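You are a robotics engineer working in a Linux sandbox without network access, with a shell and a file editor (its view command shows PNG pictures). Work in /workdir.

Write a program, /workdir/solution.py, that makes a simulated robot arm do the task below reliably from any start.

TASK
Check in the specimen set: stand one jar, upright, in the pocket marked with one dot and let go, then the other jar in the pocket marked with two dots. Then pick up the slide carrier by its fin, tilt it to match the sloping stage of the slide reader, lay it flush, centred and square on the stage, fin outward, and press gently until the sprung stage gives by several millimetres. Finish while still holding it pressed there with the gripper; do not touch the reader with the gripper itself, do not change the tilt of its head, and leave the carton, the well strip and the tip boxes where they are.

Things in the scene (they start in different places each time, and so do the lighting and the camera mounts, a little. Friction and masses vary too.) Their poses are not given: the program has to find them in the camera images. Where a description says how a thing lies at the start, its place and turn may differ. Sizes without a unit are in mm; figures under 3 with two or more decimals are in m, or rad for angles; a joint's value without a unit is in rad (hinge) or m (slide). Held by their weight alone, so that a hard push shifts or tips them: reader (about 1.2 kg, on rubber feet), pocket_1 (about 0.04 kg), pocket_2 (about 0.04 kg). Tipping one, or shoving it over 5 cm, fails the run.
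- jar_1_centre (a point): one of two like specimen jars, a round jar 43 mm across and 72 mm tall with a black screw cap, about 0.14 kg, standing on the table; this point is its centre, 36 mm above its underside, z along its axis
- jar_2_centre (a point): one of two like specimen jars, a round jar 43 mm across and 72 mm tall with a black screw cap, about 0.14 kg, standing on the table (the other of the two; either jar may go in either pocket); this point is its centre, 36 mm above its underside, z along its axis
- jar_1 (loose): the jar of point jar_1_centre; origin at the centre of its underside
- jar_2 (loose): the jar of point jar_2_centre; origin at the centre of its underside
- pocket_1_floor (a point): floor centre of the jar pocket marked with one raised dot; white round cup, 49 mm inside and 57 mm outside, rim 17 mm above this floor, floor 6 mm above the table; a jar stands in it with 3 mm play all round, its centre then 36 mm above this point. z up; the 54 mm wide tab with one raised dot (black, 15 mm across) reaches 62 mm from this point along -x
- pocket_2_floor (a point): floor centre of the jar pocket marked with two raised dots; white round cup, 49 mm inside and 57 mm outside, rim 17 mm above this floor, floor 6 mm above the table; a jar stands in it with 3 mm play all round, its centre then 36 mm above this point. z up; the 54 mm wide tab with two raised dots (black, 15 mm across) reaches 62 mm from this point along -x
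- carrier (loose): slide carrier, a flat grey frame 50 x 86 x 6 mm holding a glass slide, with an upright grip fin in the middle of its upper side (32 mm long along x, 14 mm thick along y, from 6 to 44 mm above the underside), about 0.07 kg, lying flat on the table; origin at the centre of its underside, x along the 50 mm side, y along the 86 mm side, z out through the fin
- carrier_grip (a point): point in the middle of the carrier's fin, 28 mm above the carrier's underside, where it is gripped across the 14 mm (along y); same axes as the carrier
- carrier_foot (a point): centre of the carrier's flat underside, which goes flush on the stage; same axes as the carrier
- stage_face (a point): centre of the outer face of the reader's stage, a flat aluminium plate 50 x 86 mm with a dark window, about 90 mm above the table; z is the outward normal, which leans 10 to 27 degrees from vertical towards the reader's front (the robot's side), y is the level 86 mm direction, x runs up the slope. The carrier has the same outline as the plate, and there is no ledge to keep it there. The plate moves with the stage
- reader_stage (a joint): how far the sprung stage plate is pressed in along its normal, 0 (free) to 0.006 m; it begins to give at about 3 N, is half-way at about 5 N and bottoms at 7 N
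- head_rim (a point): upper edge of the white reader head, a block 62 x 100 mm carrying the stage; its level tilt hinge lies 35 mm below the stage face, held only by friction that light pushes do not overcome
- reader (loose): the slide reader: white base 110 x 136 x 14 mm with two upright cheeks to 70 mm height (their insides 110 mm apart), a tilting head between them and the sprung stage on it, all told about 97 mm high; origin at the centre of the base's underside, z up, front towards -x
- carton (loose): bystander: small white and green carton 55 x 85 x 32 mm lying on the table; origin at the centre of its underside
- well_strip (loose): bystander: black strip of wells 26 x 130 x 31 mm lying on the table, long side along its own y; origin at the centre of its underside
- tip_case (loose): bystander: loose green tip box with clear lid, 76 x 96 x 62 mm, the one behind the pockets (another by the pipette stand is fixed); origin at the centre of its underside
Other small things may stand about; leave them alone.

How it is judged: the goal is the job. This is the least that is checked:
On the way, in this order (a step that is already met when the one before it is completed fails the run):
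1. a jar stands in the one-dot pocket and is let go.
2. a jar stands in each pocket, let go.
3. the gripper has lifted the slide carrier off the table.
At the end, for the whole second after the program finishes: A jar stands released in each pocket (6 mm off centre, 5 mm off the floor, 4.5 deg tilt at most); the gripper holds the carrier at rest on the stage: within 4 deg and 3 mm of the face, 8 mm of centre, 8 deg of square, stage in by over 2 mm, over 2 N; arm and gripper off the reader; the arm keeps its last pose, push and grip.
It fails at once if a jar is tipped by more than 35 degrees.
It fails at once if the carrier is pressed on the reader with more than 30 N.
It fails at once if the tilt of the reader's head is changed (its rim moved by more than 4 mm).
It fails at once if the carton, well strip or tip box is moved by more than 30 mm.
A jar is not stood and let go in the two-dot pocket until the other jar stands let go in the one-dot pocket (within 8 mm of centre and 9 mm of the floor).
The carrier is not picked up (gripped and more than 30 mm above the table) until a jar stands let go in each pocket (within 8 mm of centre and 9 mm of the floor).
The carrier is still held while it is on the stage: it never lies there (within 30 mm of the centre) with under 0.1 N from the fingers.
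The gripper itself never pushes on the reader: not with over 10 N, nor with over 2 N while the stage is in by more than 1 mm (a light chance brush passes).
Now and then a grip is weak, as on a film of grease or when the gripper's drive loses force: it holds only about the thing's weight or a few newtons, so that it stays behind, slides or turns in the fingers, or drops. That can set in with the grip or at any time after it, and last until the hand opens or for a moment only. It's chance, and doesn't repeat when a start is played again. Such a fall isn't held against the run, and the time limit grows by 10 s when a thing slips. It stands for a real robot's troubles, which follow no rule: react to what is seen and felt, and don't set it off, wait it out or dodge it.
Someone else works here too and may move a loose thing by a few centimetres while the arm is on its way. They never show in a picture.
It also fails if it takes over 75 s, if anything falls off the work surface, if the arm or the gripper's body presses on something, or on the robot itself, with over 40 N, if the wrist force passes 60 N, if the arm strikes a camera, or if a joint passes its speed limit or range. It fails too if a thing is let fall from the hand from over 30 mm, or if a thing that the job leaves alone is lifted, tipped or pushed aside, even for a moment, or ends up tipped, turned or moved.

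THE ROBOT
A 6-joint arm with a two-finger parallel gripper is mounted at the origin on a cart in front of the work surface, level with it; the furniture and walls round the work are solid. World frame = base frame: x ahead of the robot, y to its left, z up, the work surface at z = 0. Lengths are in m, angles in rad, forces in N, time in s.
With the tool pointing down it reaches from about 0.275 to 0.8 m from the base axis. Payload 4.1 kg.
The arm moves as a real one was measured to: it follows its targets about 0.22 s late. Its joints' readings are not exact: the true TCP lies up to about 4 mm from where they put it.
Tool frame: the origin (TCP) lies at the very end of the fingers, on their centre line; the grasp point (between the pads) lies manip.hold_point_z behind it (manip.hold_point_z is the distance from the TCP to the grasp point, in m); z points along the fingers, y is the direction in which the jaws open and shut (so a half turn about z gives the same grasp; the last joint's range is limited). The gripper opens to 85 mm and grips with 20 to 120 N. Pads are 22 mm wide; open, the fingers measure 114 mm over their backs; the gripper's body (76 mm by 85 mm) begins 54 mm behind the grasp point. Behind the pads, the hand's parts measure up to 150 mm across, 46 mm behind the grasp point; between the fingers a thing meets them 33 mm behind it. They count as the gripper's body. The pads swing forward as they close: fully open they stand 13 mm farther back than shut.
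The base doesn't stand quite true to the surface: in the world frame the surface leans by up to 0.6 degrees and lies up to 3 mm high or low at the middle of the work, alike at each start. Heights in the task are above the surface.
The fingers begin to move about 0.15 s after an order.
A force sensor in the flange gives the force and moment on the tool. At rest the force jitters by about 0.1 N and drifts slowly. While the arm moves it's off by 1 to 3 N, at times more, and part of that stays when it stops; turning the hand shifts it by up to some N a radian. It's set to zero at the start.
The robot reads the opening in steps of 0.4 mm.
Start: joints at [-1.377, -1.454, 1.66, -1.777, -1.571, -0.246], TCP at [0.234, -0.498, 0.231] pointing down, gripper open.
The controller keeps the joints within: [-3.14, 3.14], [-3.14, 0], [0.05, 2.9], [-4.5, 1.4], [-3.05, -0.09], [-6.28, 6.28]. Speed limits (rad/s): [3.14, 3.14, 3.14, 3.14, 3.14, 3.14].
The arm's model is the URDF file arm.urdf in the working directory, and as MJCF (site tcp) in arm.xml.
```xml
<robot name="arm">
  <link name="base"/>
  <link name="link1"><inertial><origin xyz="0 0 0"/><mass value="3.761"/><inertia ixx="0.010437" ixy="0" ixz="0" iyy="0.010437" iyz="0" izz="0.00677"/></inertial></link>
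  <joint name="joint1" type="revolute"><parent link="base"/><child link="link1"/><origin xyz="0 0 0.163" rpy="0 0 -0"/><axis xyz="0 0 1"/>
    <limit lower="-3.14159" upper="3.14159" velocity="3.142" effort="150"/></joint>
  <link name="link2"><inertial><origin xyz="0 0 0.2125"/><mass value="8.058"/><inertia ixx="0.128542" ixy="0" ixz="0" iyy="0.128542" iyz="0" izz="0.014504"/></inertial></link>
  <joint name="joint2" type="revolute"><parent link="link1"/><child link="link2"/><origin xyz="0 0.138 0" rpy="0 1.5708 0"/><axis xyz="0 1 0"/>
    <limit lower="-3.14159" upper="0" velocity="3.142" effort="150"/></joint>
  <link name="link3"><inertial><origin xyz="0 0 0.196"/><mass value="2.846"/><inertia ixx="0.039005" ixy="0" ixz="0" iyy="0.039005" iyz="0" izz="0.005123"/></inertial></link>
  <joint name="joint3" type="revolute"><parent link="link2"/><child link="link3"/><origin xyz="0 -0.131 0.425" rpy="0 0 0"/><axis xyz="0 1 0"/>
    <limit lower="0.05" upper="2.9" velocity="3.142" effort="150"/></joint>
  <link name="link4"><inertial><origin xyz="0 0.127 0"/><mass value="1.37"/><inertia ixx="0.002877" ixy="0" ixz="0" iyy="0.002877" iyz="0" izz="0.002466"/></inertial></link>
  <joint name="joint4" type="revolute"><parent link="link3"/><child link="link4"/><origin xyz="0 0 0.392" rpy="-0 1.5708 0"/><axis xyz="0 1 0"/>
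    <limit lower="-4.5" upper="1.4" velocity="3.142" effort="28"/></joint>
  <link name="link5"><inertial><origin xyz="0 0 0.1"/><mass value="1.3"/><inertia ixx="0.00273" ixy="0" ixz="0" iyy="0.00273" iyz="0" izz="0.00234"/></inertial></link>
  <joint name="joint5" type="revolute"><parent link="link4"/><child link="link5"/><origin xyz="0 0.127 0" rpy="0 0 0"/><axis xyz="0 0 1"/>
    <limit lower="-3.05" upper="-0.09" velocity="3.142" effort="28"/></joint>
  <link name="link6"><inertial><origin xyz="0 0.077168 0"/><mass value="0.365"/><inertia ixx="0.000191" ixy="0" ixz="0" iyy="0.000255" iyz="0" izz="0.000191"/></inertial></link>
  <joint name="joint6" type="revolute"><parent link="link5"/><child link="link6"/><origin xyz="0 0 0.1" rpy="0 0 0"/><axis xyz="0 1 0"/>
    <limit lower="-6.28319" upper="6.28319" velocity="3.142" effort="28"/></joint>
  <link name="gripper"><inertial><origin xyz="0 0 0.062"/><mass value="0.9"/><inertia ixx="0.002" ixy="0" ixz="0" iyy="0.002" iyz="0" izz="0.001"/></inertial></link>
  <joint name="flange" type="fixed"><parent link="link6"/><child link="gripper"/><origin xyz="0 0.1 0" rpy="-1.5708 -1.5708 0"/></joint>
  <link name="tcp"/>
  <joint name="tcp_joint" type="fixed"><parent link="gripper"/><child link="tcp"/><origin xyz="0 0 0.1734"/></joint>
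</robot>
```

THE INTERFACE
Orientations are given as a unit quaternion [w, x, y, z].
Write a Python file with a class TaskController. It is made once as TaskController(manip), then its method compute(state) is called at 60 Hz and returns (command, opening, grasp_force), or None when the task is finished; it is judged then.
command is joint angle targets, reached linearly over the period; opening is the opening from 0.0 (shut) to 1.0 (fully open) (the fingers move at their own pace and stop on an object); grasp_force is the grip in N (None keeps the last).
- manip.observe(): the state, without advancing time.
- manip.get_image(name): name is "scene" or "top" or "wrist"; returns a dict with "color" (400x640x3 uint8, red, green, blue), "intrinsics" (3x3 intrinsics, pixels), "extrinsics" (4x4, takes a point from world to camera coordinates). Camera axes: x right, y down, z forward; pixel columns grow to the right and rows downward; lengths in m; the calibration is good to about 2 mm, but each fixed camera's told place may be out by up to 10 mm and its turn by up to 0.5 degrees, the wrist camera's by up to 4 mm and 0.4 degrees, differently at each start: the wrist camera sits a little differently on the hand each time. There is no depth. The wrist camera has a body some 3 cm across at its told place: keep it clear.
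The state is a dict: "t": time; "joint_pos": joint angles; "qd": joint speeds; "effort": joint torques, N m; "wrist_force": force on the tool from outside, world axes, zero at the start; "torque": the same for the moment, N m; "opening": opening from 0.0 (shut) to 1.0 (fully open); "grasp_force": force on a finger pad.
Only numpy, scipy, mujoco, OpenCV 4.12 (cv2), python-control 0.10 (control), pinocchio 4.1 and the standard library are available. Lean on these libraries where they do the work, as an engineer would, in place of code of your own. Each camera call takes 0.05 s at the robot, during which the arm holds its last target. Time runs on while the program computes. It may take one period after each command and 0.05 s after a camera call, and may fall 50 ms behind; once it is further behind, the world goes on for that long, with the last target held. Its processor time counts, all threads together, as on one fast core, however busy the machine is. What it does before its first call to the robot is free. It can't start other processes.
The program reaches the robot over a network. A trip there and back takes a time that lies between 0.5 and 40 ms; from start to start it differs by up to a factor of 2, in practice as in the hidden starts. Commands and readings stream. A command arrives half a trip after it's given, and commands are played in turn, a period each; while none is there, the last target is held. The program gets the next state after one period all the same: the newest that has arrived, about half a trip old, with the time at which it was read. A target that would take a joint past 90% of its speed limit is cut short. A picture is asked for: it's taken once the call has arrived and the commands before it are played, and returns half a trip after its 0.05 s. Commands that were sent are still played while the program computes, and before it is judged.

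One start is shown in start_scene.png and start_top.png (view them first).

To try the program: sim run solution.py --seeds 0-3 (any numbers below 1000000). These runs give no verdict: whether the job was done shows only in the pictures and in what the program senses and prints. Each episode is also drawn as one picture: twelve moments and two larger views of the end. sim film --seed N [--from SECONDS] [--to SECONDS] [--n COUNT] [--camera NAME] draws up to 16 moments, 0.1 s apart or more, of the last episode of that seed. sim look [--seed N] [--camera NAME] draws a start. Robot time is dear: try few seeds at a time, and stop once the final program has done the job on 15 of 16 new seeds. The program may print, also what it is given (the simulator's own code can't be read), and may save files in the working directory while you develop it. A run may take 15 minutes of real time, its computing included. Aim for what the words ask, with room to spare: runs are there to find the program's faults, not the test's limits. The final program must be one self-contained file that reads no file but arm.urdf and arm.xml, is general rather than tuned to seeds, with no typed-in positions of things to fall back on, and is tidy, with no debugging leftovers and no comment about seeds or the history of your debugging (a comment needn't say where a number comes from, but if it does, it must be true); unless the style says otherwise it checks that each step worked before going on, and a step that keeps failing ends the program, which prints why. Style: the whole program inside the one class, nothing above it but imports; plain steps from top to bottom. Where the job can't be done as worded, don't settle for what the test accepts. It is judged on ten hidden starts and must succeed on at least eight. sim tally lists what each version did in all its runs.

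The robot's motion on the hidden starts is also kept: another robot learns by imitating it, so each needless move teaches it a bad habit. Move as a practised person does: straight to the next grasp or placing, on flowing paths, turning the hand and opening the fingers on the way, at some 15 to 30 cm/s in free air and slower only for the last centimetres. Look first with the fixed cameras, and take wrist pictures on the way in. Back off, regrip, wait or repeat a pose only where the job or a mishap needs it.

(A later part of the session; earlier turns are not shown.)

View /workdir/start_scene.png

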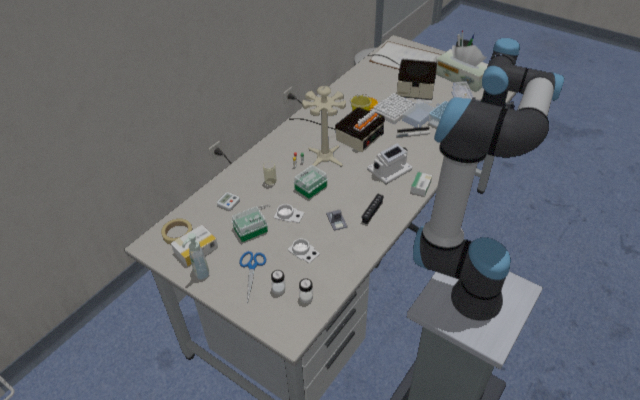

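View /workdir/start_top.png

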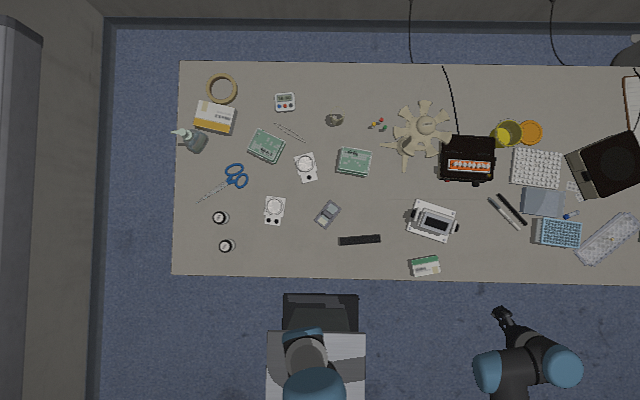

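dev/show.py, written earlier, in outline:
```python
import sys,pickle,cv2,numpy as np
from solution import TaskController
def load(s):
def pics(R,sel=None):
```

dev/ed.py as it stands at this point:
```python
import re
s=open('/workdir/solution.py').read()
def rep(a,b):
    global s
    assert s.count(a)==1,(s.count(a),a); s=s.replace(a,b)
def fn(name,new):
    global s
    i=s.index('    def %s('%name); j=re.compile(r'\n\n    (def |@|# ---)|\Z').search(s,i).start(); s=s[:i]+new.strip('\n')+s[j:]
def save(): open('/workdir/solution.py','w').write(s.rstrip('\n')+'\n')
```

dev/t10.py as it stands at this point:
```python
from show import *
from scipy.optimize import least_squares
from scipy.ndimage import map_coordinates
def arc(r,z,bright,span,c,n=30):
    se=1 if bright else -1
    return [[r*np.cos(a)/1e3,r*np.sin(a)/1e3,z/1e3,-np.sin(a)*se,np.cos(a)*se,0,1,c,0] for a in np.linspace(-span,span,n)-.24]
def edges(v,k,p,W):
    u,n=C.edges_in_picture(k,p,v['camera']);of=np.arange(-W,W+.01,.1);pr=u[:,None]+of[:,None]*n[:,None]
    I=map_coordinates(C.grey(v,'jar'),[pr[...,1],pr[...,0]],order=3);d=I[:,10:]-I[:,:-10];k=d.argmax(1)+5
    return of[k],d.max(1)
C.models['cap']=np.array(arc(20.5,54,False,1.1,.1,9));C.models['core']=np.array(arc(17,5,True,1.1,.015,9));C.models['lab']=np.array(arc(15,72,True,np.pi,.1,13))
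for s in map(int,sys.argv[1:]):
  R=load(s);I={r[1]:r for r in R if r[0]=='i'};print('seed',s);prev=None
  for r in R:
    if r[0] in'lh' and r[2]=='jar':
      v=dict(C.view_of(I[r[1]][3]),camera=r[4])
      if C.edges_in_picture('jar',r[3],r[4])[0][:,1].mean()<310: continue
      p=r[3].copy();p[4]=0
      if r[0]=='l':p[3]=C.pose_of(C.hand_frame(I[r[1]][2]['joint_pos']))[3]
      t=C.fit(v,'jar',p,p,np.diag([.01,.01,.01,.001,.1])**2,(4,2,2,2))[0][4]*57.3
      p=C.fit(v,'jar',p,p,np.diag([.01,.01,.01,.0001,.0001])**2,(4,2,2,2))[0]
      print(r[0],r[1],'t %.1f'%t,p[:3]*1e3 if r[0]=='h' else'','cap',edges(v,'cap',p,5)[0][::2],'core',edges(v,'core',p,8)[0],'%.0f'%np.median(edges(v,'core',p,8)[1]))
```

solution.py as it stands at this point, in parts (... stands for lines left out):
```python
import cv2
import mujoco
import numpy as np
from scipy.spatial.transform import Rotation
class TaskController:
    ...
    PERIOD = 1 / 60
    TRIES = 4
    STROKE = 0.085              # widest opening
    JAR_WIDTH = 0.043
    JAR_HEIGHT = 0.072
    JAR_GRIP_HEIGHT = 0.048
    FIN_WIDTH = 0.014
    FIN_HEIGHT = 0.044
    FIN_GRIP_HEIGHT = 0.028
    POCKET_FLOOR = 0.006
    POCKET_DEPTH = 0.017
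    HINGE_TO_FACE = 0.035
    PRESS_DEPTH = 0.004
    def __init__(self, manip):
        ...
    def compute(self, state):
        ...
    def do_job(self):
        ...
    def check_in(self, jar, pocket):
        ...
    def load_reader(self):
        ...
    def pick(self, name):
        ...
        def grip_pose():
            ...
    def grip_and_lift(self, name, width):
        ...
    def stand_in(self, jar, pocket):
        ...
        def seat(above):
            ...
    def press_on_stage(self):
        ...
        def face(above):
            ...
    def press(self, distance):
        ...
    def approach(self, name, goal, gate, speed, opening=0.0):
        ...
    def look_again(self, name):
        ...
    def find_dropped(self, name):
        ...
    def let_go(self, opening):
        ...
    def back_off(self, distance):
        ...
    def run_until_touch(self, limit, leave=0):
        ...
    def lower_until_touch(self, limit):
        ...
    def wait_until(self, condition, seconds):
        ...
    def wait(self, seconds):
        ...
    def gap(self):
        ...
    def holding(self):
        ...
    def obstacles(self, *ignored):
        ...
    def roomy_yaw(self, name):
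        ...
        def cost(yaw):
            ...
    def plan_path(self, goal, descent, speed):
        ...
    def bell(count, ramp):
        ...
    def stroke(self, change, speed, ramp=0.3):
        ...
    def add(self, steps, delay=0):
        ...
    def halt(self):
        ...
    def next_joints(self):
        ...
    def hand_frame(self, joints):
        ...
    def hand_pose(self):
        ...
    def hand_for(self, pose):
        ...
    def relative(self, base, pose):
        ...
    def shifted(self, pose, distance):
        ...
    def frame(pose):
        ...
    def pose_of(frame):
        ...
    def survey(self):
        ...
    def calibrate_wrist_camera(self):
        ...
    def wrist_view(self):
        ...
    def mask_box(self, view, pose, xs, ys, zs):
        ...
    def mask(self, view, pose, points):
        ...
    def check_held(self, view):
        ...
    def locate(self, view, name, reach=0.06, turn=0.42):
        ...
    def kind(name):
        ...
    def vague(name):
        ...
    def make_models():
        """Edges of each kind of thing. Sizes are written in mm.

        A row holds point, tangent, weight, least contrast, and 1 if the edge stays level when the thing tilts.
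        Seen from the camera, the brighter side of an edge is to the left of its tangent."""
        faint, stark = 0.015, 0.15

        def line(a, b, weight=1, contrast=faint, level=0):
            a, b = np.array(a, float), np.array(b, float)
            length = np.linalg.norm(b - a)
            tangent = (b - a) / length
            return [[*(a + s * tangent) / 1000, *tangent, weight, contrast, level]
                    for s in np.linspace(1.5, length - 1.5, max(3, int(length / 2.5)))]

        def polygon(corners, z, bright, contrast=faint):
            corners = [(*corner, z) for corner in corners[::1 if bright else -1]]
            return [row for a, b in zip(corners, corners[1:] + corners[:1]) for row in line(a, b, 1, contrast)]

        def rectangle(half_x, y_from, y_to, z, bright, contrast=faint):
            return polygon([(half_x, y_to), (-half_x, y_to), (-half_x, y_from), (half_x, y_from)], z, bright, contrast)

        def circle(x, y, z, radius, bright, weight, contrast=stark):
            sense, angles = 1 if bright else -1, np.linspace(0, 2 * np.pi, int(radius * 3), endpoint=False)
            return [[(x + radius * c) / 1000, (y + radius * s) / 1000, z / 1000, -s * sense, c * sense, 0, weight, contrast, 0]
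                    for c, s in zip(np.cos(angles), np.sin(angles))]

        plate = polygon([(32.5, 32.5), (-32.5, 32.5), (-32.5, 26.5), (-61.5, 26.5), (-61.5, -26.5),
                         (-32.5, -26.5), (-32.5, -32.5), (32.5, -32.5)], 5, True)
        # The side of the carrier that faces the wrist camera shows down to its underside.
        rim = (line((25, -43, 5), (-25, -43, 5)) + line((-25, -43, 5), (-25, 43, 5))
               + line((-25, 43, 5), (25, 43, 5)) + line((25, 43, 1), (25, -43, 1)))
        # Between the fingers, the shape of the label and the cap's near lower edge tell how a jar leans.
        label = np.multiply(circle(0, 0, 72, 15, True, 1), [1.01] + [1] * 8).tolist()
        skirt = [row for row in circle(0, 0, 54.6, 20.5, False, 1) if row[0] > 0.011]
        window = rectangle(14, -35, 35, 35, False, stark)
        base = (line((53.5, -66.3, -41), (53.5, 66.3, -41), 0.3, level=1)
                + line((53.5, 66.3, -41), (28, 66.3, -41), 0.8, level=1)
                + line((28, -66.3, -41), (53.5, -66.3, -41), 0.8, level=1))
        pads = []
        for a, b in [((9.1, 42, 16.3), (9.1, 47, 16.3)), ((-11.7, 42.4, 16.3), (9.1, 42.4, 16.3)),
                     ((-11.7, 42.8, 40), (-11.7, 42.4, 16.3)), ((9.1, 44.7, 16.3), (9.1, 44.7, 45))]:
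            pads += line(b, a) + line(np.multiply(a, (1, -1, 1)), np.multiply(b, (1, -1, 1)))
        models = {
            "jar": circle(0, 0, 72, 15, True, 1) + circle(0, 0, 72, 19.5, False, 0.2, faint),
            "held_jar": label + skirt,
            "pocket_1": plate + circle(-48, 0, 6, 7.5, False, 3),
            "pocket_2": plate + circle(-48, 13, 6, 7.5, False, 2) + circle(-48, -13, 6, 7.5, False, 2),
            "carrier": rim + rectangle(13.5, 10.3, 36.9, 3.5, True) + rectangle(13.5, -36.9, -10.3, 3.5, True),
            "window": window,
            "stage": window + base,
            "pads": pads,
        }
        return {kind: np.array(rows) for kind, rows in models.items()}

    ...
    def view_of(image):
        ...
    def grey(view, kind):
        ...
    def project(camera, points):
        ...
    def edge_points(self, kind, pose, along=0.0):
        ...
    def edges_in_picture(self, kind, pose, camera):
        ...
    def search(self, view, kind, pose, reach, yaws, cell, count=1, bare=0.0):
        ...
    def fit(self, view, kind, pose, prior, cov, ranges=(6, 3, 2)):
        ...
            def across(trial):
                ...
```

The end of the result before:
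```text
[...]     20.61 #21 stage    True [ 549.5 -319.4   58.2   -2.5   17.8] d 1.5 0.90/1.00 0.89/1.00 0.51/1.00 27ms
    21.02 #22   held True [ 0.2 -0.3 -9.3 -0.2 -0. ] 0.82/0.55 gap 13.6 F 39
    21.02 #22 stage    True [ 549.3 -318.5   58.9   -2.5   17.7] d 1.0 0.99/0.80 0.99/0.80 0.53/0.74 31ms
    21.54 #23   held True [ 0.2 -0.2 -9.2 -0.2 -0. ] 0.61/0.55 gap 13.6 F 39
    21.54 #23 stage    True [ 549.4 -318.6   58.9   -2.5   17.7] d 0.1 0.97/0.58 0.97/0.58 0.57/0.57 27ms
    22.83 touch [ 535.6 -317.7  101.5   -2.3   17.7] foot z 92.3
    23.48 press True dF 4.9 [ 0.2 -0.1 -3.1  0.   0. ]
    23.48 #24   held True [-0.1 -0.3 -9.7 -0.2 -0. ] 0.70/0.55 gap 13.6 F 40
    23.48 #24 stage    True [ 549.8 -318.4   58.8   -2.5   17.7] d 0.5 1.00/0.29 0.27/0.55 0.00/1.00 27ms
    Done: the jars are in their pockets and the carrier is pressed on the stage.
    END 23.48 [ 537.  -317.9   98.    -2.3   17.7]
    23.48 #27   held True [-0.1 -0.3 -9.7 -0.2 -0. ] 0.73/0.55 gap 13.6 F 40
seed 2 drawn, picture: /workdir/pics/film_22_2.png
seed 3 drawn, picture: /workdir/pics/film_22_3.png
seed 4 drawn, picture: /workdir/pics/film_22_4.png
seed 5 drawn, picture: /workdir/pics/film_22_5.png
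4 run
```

```bash
cd /workdir; cat > dev/t12.py <<'E'
from show import *
o=[]
for s,ks in eval(sys.argv[1]):
  R=load(s);I={r[1]:r[3] for r in R if r[0]=='i'}
  for k in ks:
    a=cv2.resize((255*(I[k]['color'][170:400,140:390]/255.)**.6).astype(np.uint8),None,fx=2.5,fy=2.5,interpolation=cv2.INTER_CUBIC)
    for r in R:
      if r[0]=='h' and r[1]==k:
          for u in C.edges_in_picture(r[2],r[3],r[4])[0]:
            cv2.circle(a,tuple(np.rint((u-(140,170))*2.5+.75).astype(int).tolist()),1,(255,0,0),-1)
    o.append(a)
cv2.imwrite('dev/c.png',np.vstack([np.hstack(o[i:i+3]) for i in range(0,len(o),3)])[...,::-1])
E
python dev/t12.py "((2,(21,22,24)),(3,(20,21,24)),(4,(23,26)),(5,(21,)))"; python dev/show.py 2 "[21]" 18 23
```

View /workdir/dev/c.png

View /workdir/dev/b.png

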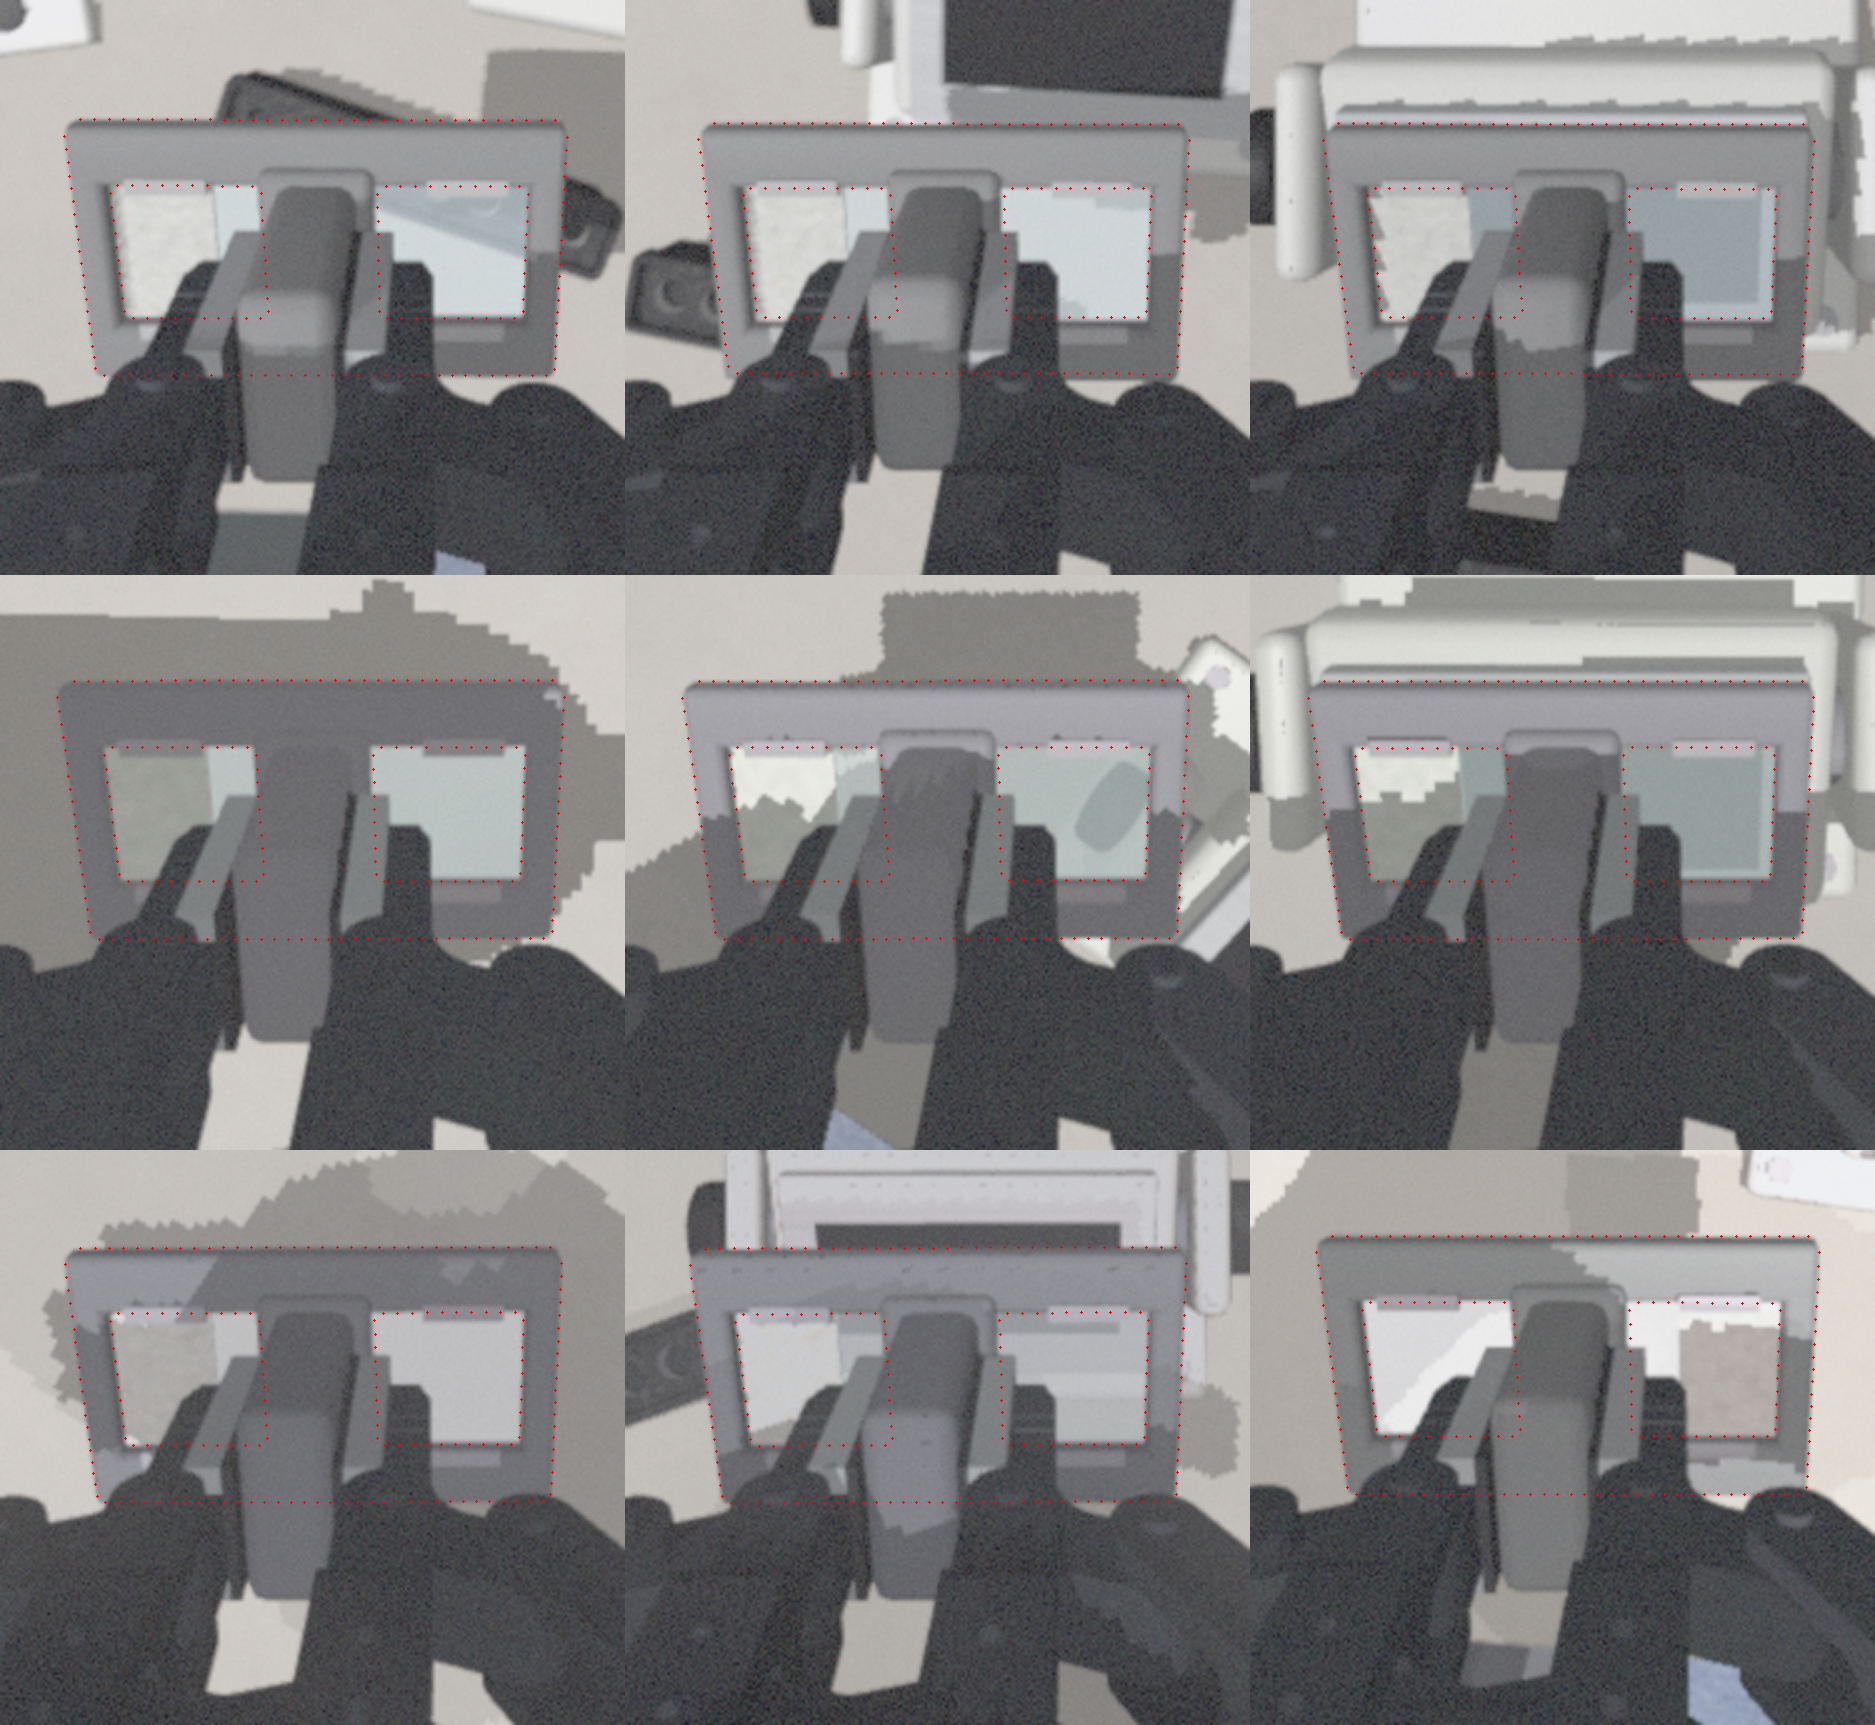

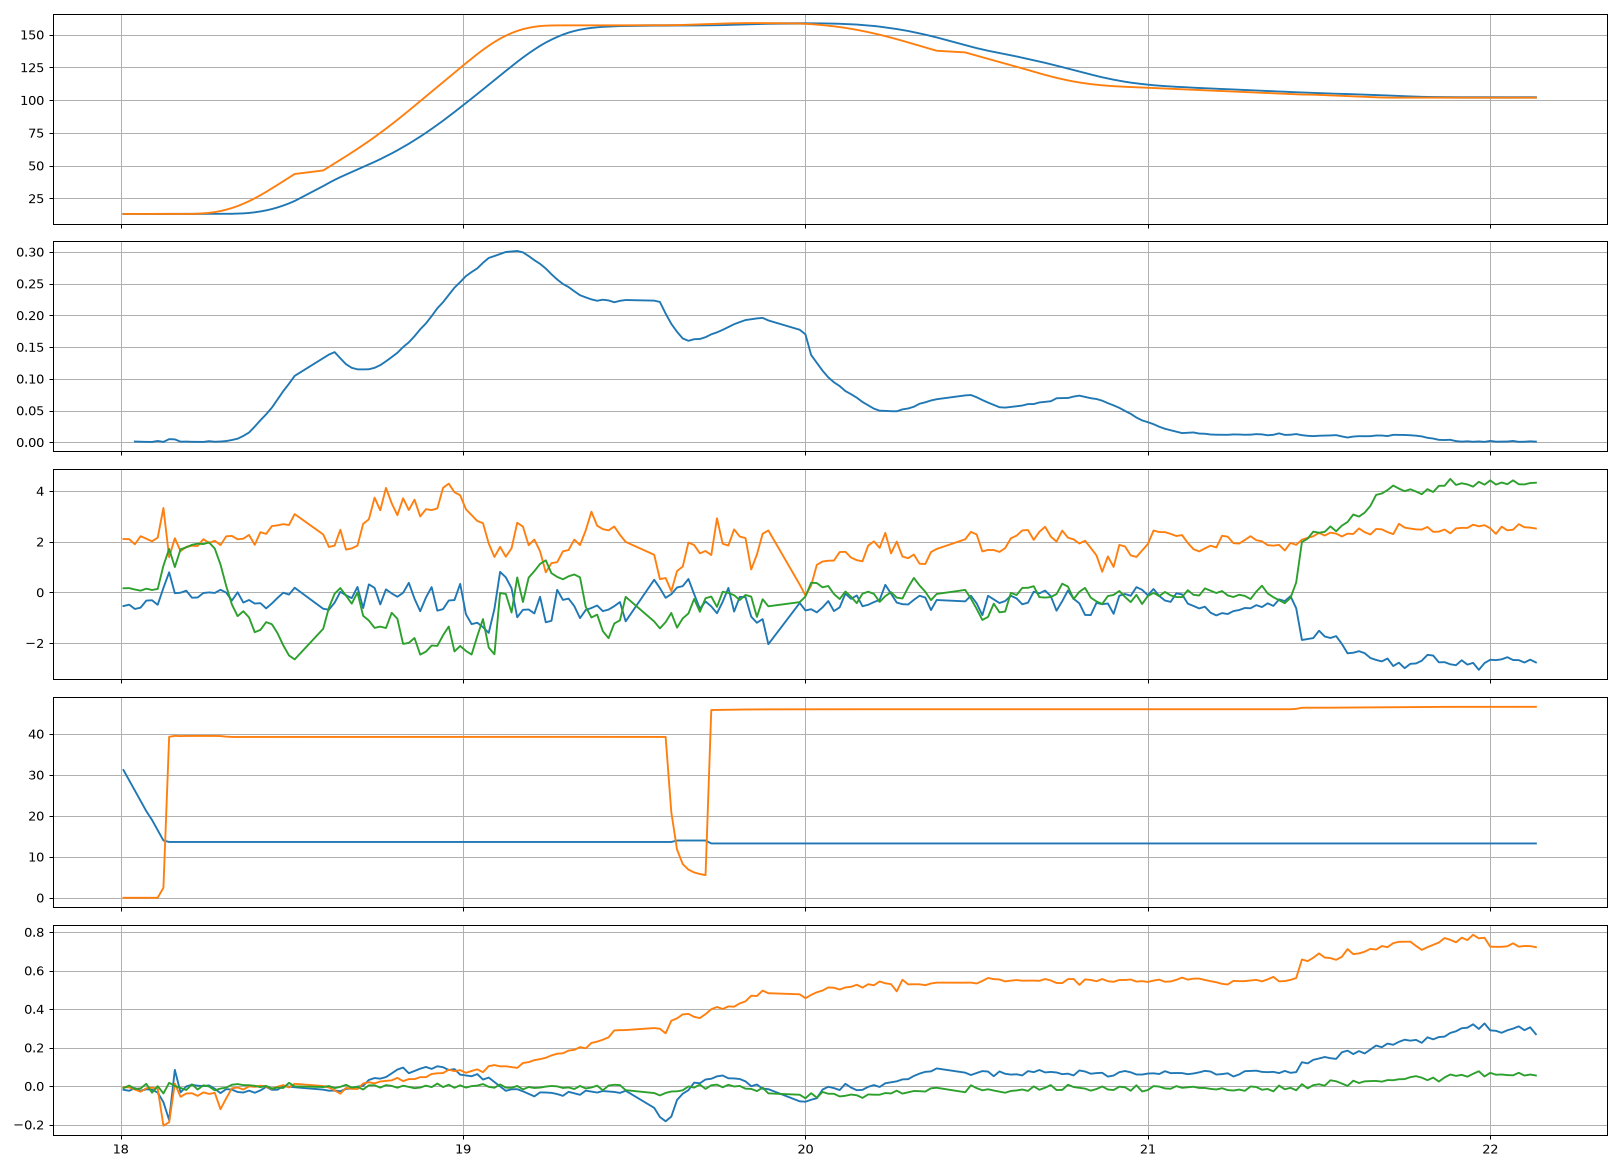

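```bash
cd /workdir/dev; python - <<'E'
from ed import *
rep('''        # Between the fingers, the shape''','''        # What the fingers leave in sight of the held carrier: rim, glass and the far end of the fin.
        gripped = (line((23, -43, 5), (-22, -43, 5)) + line((-22, 43, 5), (23, 43, 5))
                   + line((25, 41, 1), (25, -41, 1), 0.5) + line((-25, -41, 5), (-25, -27, 5), 2)
                   + line((13, 36.9, 3.5), (-13, 36.9, 3.5)) + line((-13, -36.9, 3.5), (13, -36.9, 3.5))
                   + line((13.5, 10, 3.5), (13.5, 19, 3.5), 2) + line((13.5, -19, 3.5), (13.5, -10, 3.5), 2)
                   + line((-13.5, -21, 3.5), (-13.5, -36, 3.5), 2) + line((-16, -5, 43), (-16, 5, 43), 3))
        # Between the fingers, the shape''')
rep('''            "window": window,''','''            "held_carrier": gripped,
            "window": window,''')
save()
E
cat > t13.py <<'E'
import sys;A=sys.argv[1:];sys.argv=sys.argv[:1]
from t10 import *
m=C.models['held_carrier'];seg=np.r_[0,np.cumsum(np.linalg.norm(np.diff(m[:,:3],axis=0),axis=1)>.0035)];N=seg[-1]+1
print([tuple(np.round(m[seg==i,:2].mean(0)*1e3).tolist()) for i in range(N)])
np.set_printoptions(precision=1);Z=[]
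for s in map(int,A):
  R=load(s);I={r[1]:r for r in R if r[0]=='i'}
  for r in [r for r in R if r[0]=='h' and 'carrier' in r[2]][:7]:
      v=dict(C.view_of(I[r[1]][3]),camera=r[4])
      p,c,a,_=C.fit(v,'held_carrier',r[3],r[3],np.diag([0.01, 0.001, 0.02, 0.005, 0.15]) ** 2,(8,4,2))
      q=r[3]*[1,1,1,1,0];q=C.fit(v,'held_carrier',q,q,np.diag([0.01, 0.001, 0.02, 0.005, 1e-4]) ** 2,(4,2))[0]
      o,_=edges(v,'held_carrier',q,5);z=np.array([np.median(o[seg==i]) for i in range(N)]);Z.append(z)
      print(s,r[1],p*[1e3,1e3,1e3,57.3,57.3],'%.2f sd %.1f'%(a,c[4,4]**.5*57),z)
print(np.median(Z,0))
E
python t13.py 0 1 2 3 4 5
```

```text
[(0.0, -43.0), (1.0, 43.0), (25.0, -0.0), (-25.0, -34.0), (0.0, 37.0), (-0.0, -37.0), (14.0, 14.0), (14.0, -14.0), (-14.0, -28.0), (-16.0, 0.0)]
0 26 [-0.9  0.2 -8.8  0.2 -0.7] 0.99 sd 0.6 [ 0.1  0.3 -0.5  0.4  0.3 -0.1  0.5  0.1  0.1 -1. ]
0 27 [-1.   0.2 -8.8  0.3 -0.7] 0.94 sd 0.7 [ 0.3  0.3 -0.2  0.3  0.4 -0.1  0.2  0.2  0.4 -1.6]
0 28 [-0.7  0.2 -8.6  0.3  0.2] 0.82 sd 0.9 [ 0.3  0.1  1.8  0.6  0.5 -0.1  1.6  1.5 -0.8  0.1]
0 29 [-0.5  0.2 -8.5  0.2 -0.9] 0.83 sd 0.6 [ 0.4  0.1  0.3  4.3  0.6  0.1  4.5  4.5 -4.5  4.2]
0 30 [-0.4  0.2 -8.3  0.2 -0.9] 0.75 sd 0.5 [ 0.2  0.1  0.5  4.2  0.6  0.2  4.5  4.5 -4.2  3.6]
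0 31 [-0.9  0.2 -8.8  0.3 -0.4] 0.96 sd 0.7 [ 0.2  0.3 -0.5  0.2  0.3  0.   0.3  0.7  0.1 -1.4]
0 32 [-1.1  0.2 -9.1  0.3 -0.8] 0.96 sd 0.6 [ 0.6  0.4 -0.4  0.3  0.4 -0.1  0.4  0.6  0.2 -1.3]
1 20 [-0.1  0.  -8.7  0.  -3.7] 0.69 sd 0.7 [ 0.1  0.1  0.2  3.5  0.4  0.1  4.3  4.2 -2.7  2.3]
1 21 [-0.7  0.  -8.8  0.1  1.7] 0.88 sd 0.8 [ 0.2  0.3 -0.4  0.2  0.2 -0.   0.3  0.3  0.9  1.1]
1 22 [-0.6  0.  -8.7  0.1  2. ] 0.84 sd 0.8 [ 0.1  0.1 -1.   1.   0.3 -0.   0.9  0.9  0.4  2.2]
1 23 [-0.1  0.1 -8.5  0.1 -0.4] 0.67 sd 0.6 [ 0.2  0.1  1.2  1.5  0.3  0.1  2.4  2.4 -0.2 -0.2]
1 24 [-1.1  0.1 -8.7  0.1 -0.1] 0.70 sd 0.9 [ 0.1  1.5 -1.7  1.3  0.1  0.   2.   1.9 -0.3 -0.5]
1 27 [-1.1  0.1 -8.8  0.1 -0.3] 0.75 sd 0.8 [-0.   1.4  3.3  4.5  0.2  0.1  0.5 -0.6 -4.5  4.5]
2 20 [ 0.1 -0.3 -9.  -0.  -1.3] 0.97 sd 0.6 [ 0.1 -0.   0.1  0.5  0.9  0.2 -0.  -0.   0.7 -2. ]
2 21 [-0.  -0.3 -9.1 -0.1 -1.4] 0.83 sd 0.5 [ 0.1  0.1  0.2  0.5  0.4  0.1 -0.1  0.1  1.  -1.9]
2 22 [ -2.5  -0.4 -12.5  -0.1  -4. ] 0.90 sd 0.6 [ 0.  -0.  -0.1  2.8 -0.1  0.1 -0.2 -0.1 -1.1 -4.2]
2 23 [ -2.2  -0.3 -11.9  -0.1  -3.2] 0.85 sd 0.6 [-0.  -0.1  2.7  2.   1.9  0.2  4.5  4.5 -0.4 -1.3]
2 24 [ -2.3  -0.4 -12.   -0.2  -3.1] 0.81 sd 0.7 [-0.   1.2 -0.   1.8  1.4  0.1 -0.2 -0.1 -0.5 -4.5]
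2 27 [ -3.   -0.5 -13.1  -0.1  -4.4] 0.82 sd 0.5 [-0.   1.8 -0.   1.8  1.4  0.1 -0.  -0.2 -0.5 -4.5]
3 20 [ -0.    0.  -10.    0.    0.1] 0.89 sd 0.8 [-0.   0.2 -0.4  0.2  0.2 -0.1 -0.2 -0.1  0.7 -1.7]
3 21 [ -0.2   0.1 -10.2   0.2  -0.9] 0.93 sd 0.5 [ 0.5  0.2  0.1 -0.   0.3 -0.1  0.7  0.2  0.9 -1.6]
3 22 [ -0.3   0.1 -10.3   0.3  -0.9] 0.82 sd 0.5 [ 0.1  0.1  0.   0.2  0.2 -0.1  0.2  0.8  0.7 -1.7]
3 23 [  0.2   0.  -10.    0.2  -0.8] 0.76 sd 0.5 [ 0.   0.1  2.8 -0.1  0.1 -0.1  0.4  1.   0.8 -1.7]
3 24 [ -0.2   0.  -10.3   0.1  -0.7] 0.89 sd 0.6 [ 0.1  0.5 -0.2 -0.1  0.  -0.1  0.3  0.3  0.9 -1.5]
3 27 [ -0.1   0.  -10.3   0.1  -0.7] 0.82 sd 0.5 [ 0.1  0.4 -0.2 -0.2 -0.  -0.   0.6  0.5  1.  -1.6]
4 20 [ -0.6  -0.2 -21.2   0.2  -1.5] 1.00 sd 0.5 [-0.   0.1 -0.3  0.5  0.1 -0.  -0.1 -0.3  0.6 -1.9]
4 21 [ -0.8  -0.3 -38.8   0.2  -1.3] 0.99 sd 0.6 [ 0.1  0.1 -0.3  0.5 -0.   0.1 -0.1 -0.2  0.3 -1.6]
4 23 [-0.2 -0.2 -9.6  0.2 -1.3] 0.94 sd 0.7 [ 0.1  0.2 -0.3  1.6  0.2  0.1 -0.1 -0.1  0.8 -1.9]
4 24 [-0.3 -0.2 -9.7  0.2 -1.6] 0.82 sd 0.7 [ 0.3  0.2 -0.1  0.2  0.2  0.2 -0.  -0.   0.9 -2. ]
4 25 [-0.3 -0.1 -9.8  0.3 -1.3] 0.87 sd 0.7 [ 0.1  0.3  0.1  0.5  0.1  0.1 -0.  -0.   0.8 -1.9]
4 26 [-0.2 -0.1 -9.7  0.3 -1.5] 0.79 sd 0.6 [ 0.2  0.1  2.5  0.3  0.1  0.1 -0.1  0.2  1.  -2.1]
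4 27 [-0.2 -0.1 -9.6  0.2  0.1] 0.81 sd 0.8 [ 0.1  2.  -0.1  0.1  0.1  0.1 -0.1  0.1  1.  -2. ]
5 20 [ 0.  -0.2 -9.5 -0.  -1.6] 0.93 sd 0.5 [ 0.1  0.1 -0.2  0.4  0.5  0.  -0.6 -0.5  2.1 -2.2]
5 21 [ 0.  -0.3 -9.6 -0.1 -1.2] 0.97 sd 0.5 [-0.   0.2 -0.3  2.6  0.5 -0.1 -0.5 -0.2  0.1 -1.7]
5 22 [-0.1 -0.3 -9.8 -0.2 -1.2] 0.90 sd 0.5 [-0.   0.3 -0.2  0.4  0.4  0.1 -0.3 -0.   0.1 -1.9]
5 23 [-0.2 -0.2 -9.9 -0.2 -1.3] 0.79 sd 0.5 [ 0.1  0.3  3.3  1.2  0.4  0.5 -0.   0.1  0.2 -2. ]
5 24 [ -0.4  -0.2 -10.2  -0.1  -1.1] 0.87 sd 0.5 [ 0.1  2.1 -0.2  0.4 -0.   0.6 -0.1 -0.   0.2 -1.7]
5 27 [ -0.3  -0.2 -10.1  -0.2  -1.3] 0.86 sd 0.6 [ 0.1  0.7 -0.1  1.1  0.1  0.6 -0.2 -0.   0.2 -1.8]
[ 0.1  0.2 -0.1  0.5  0.3  0.1  0.1  0.1  0.3 -1.7]
```

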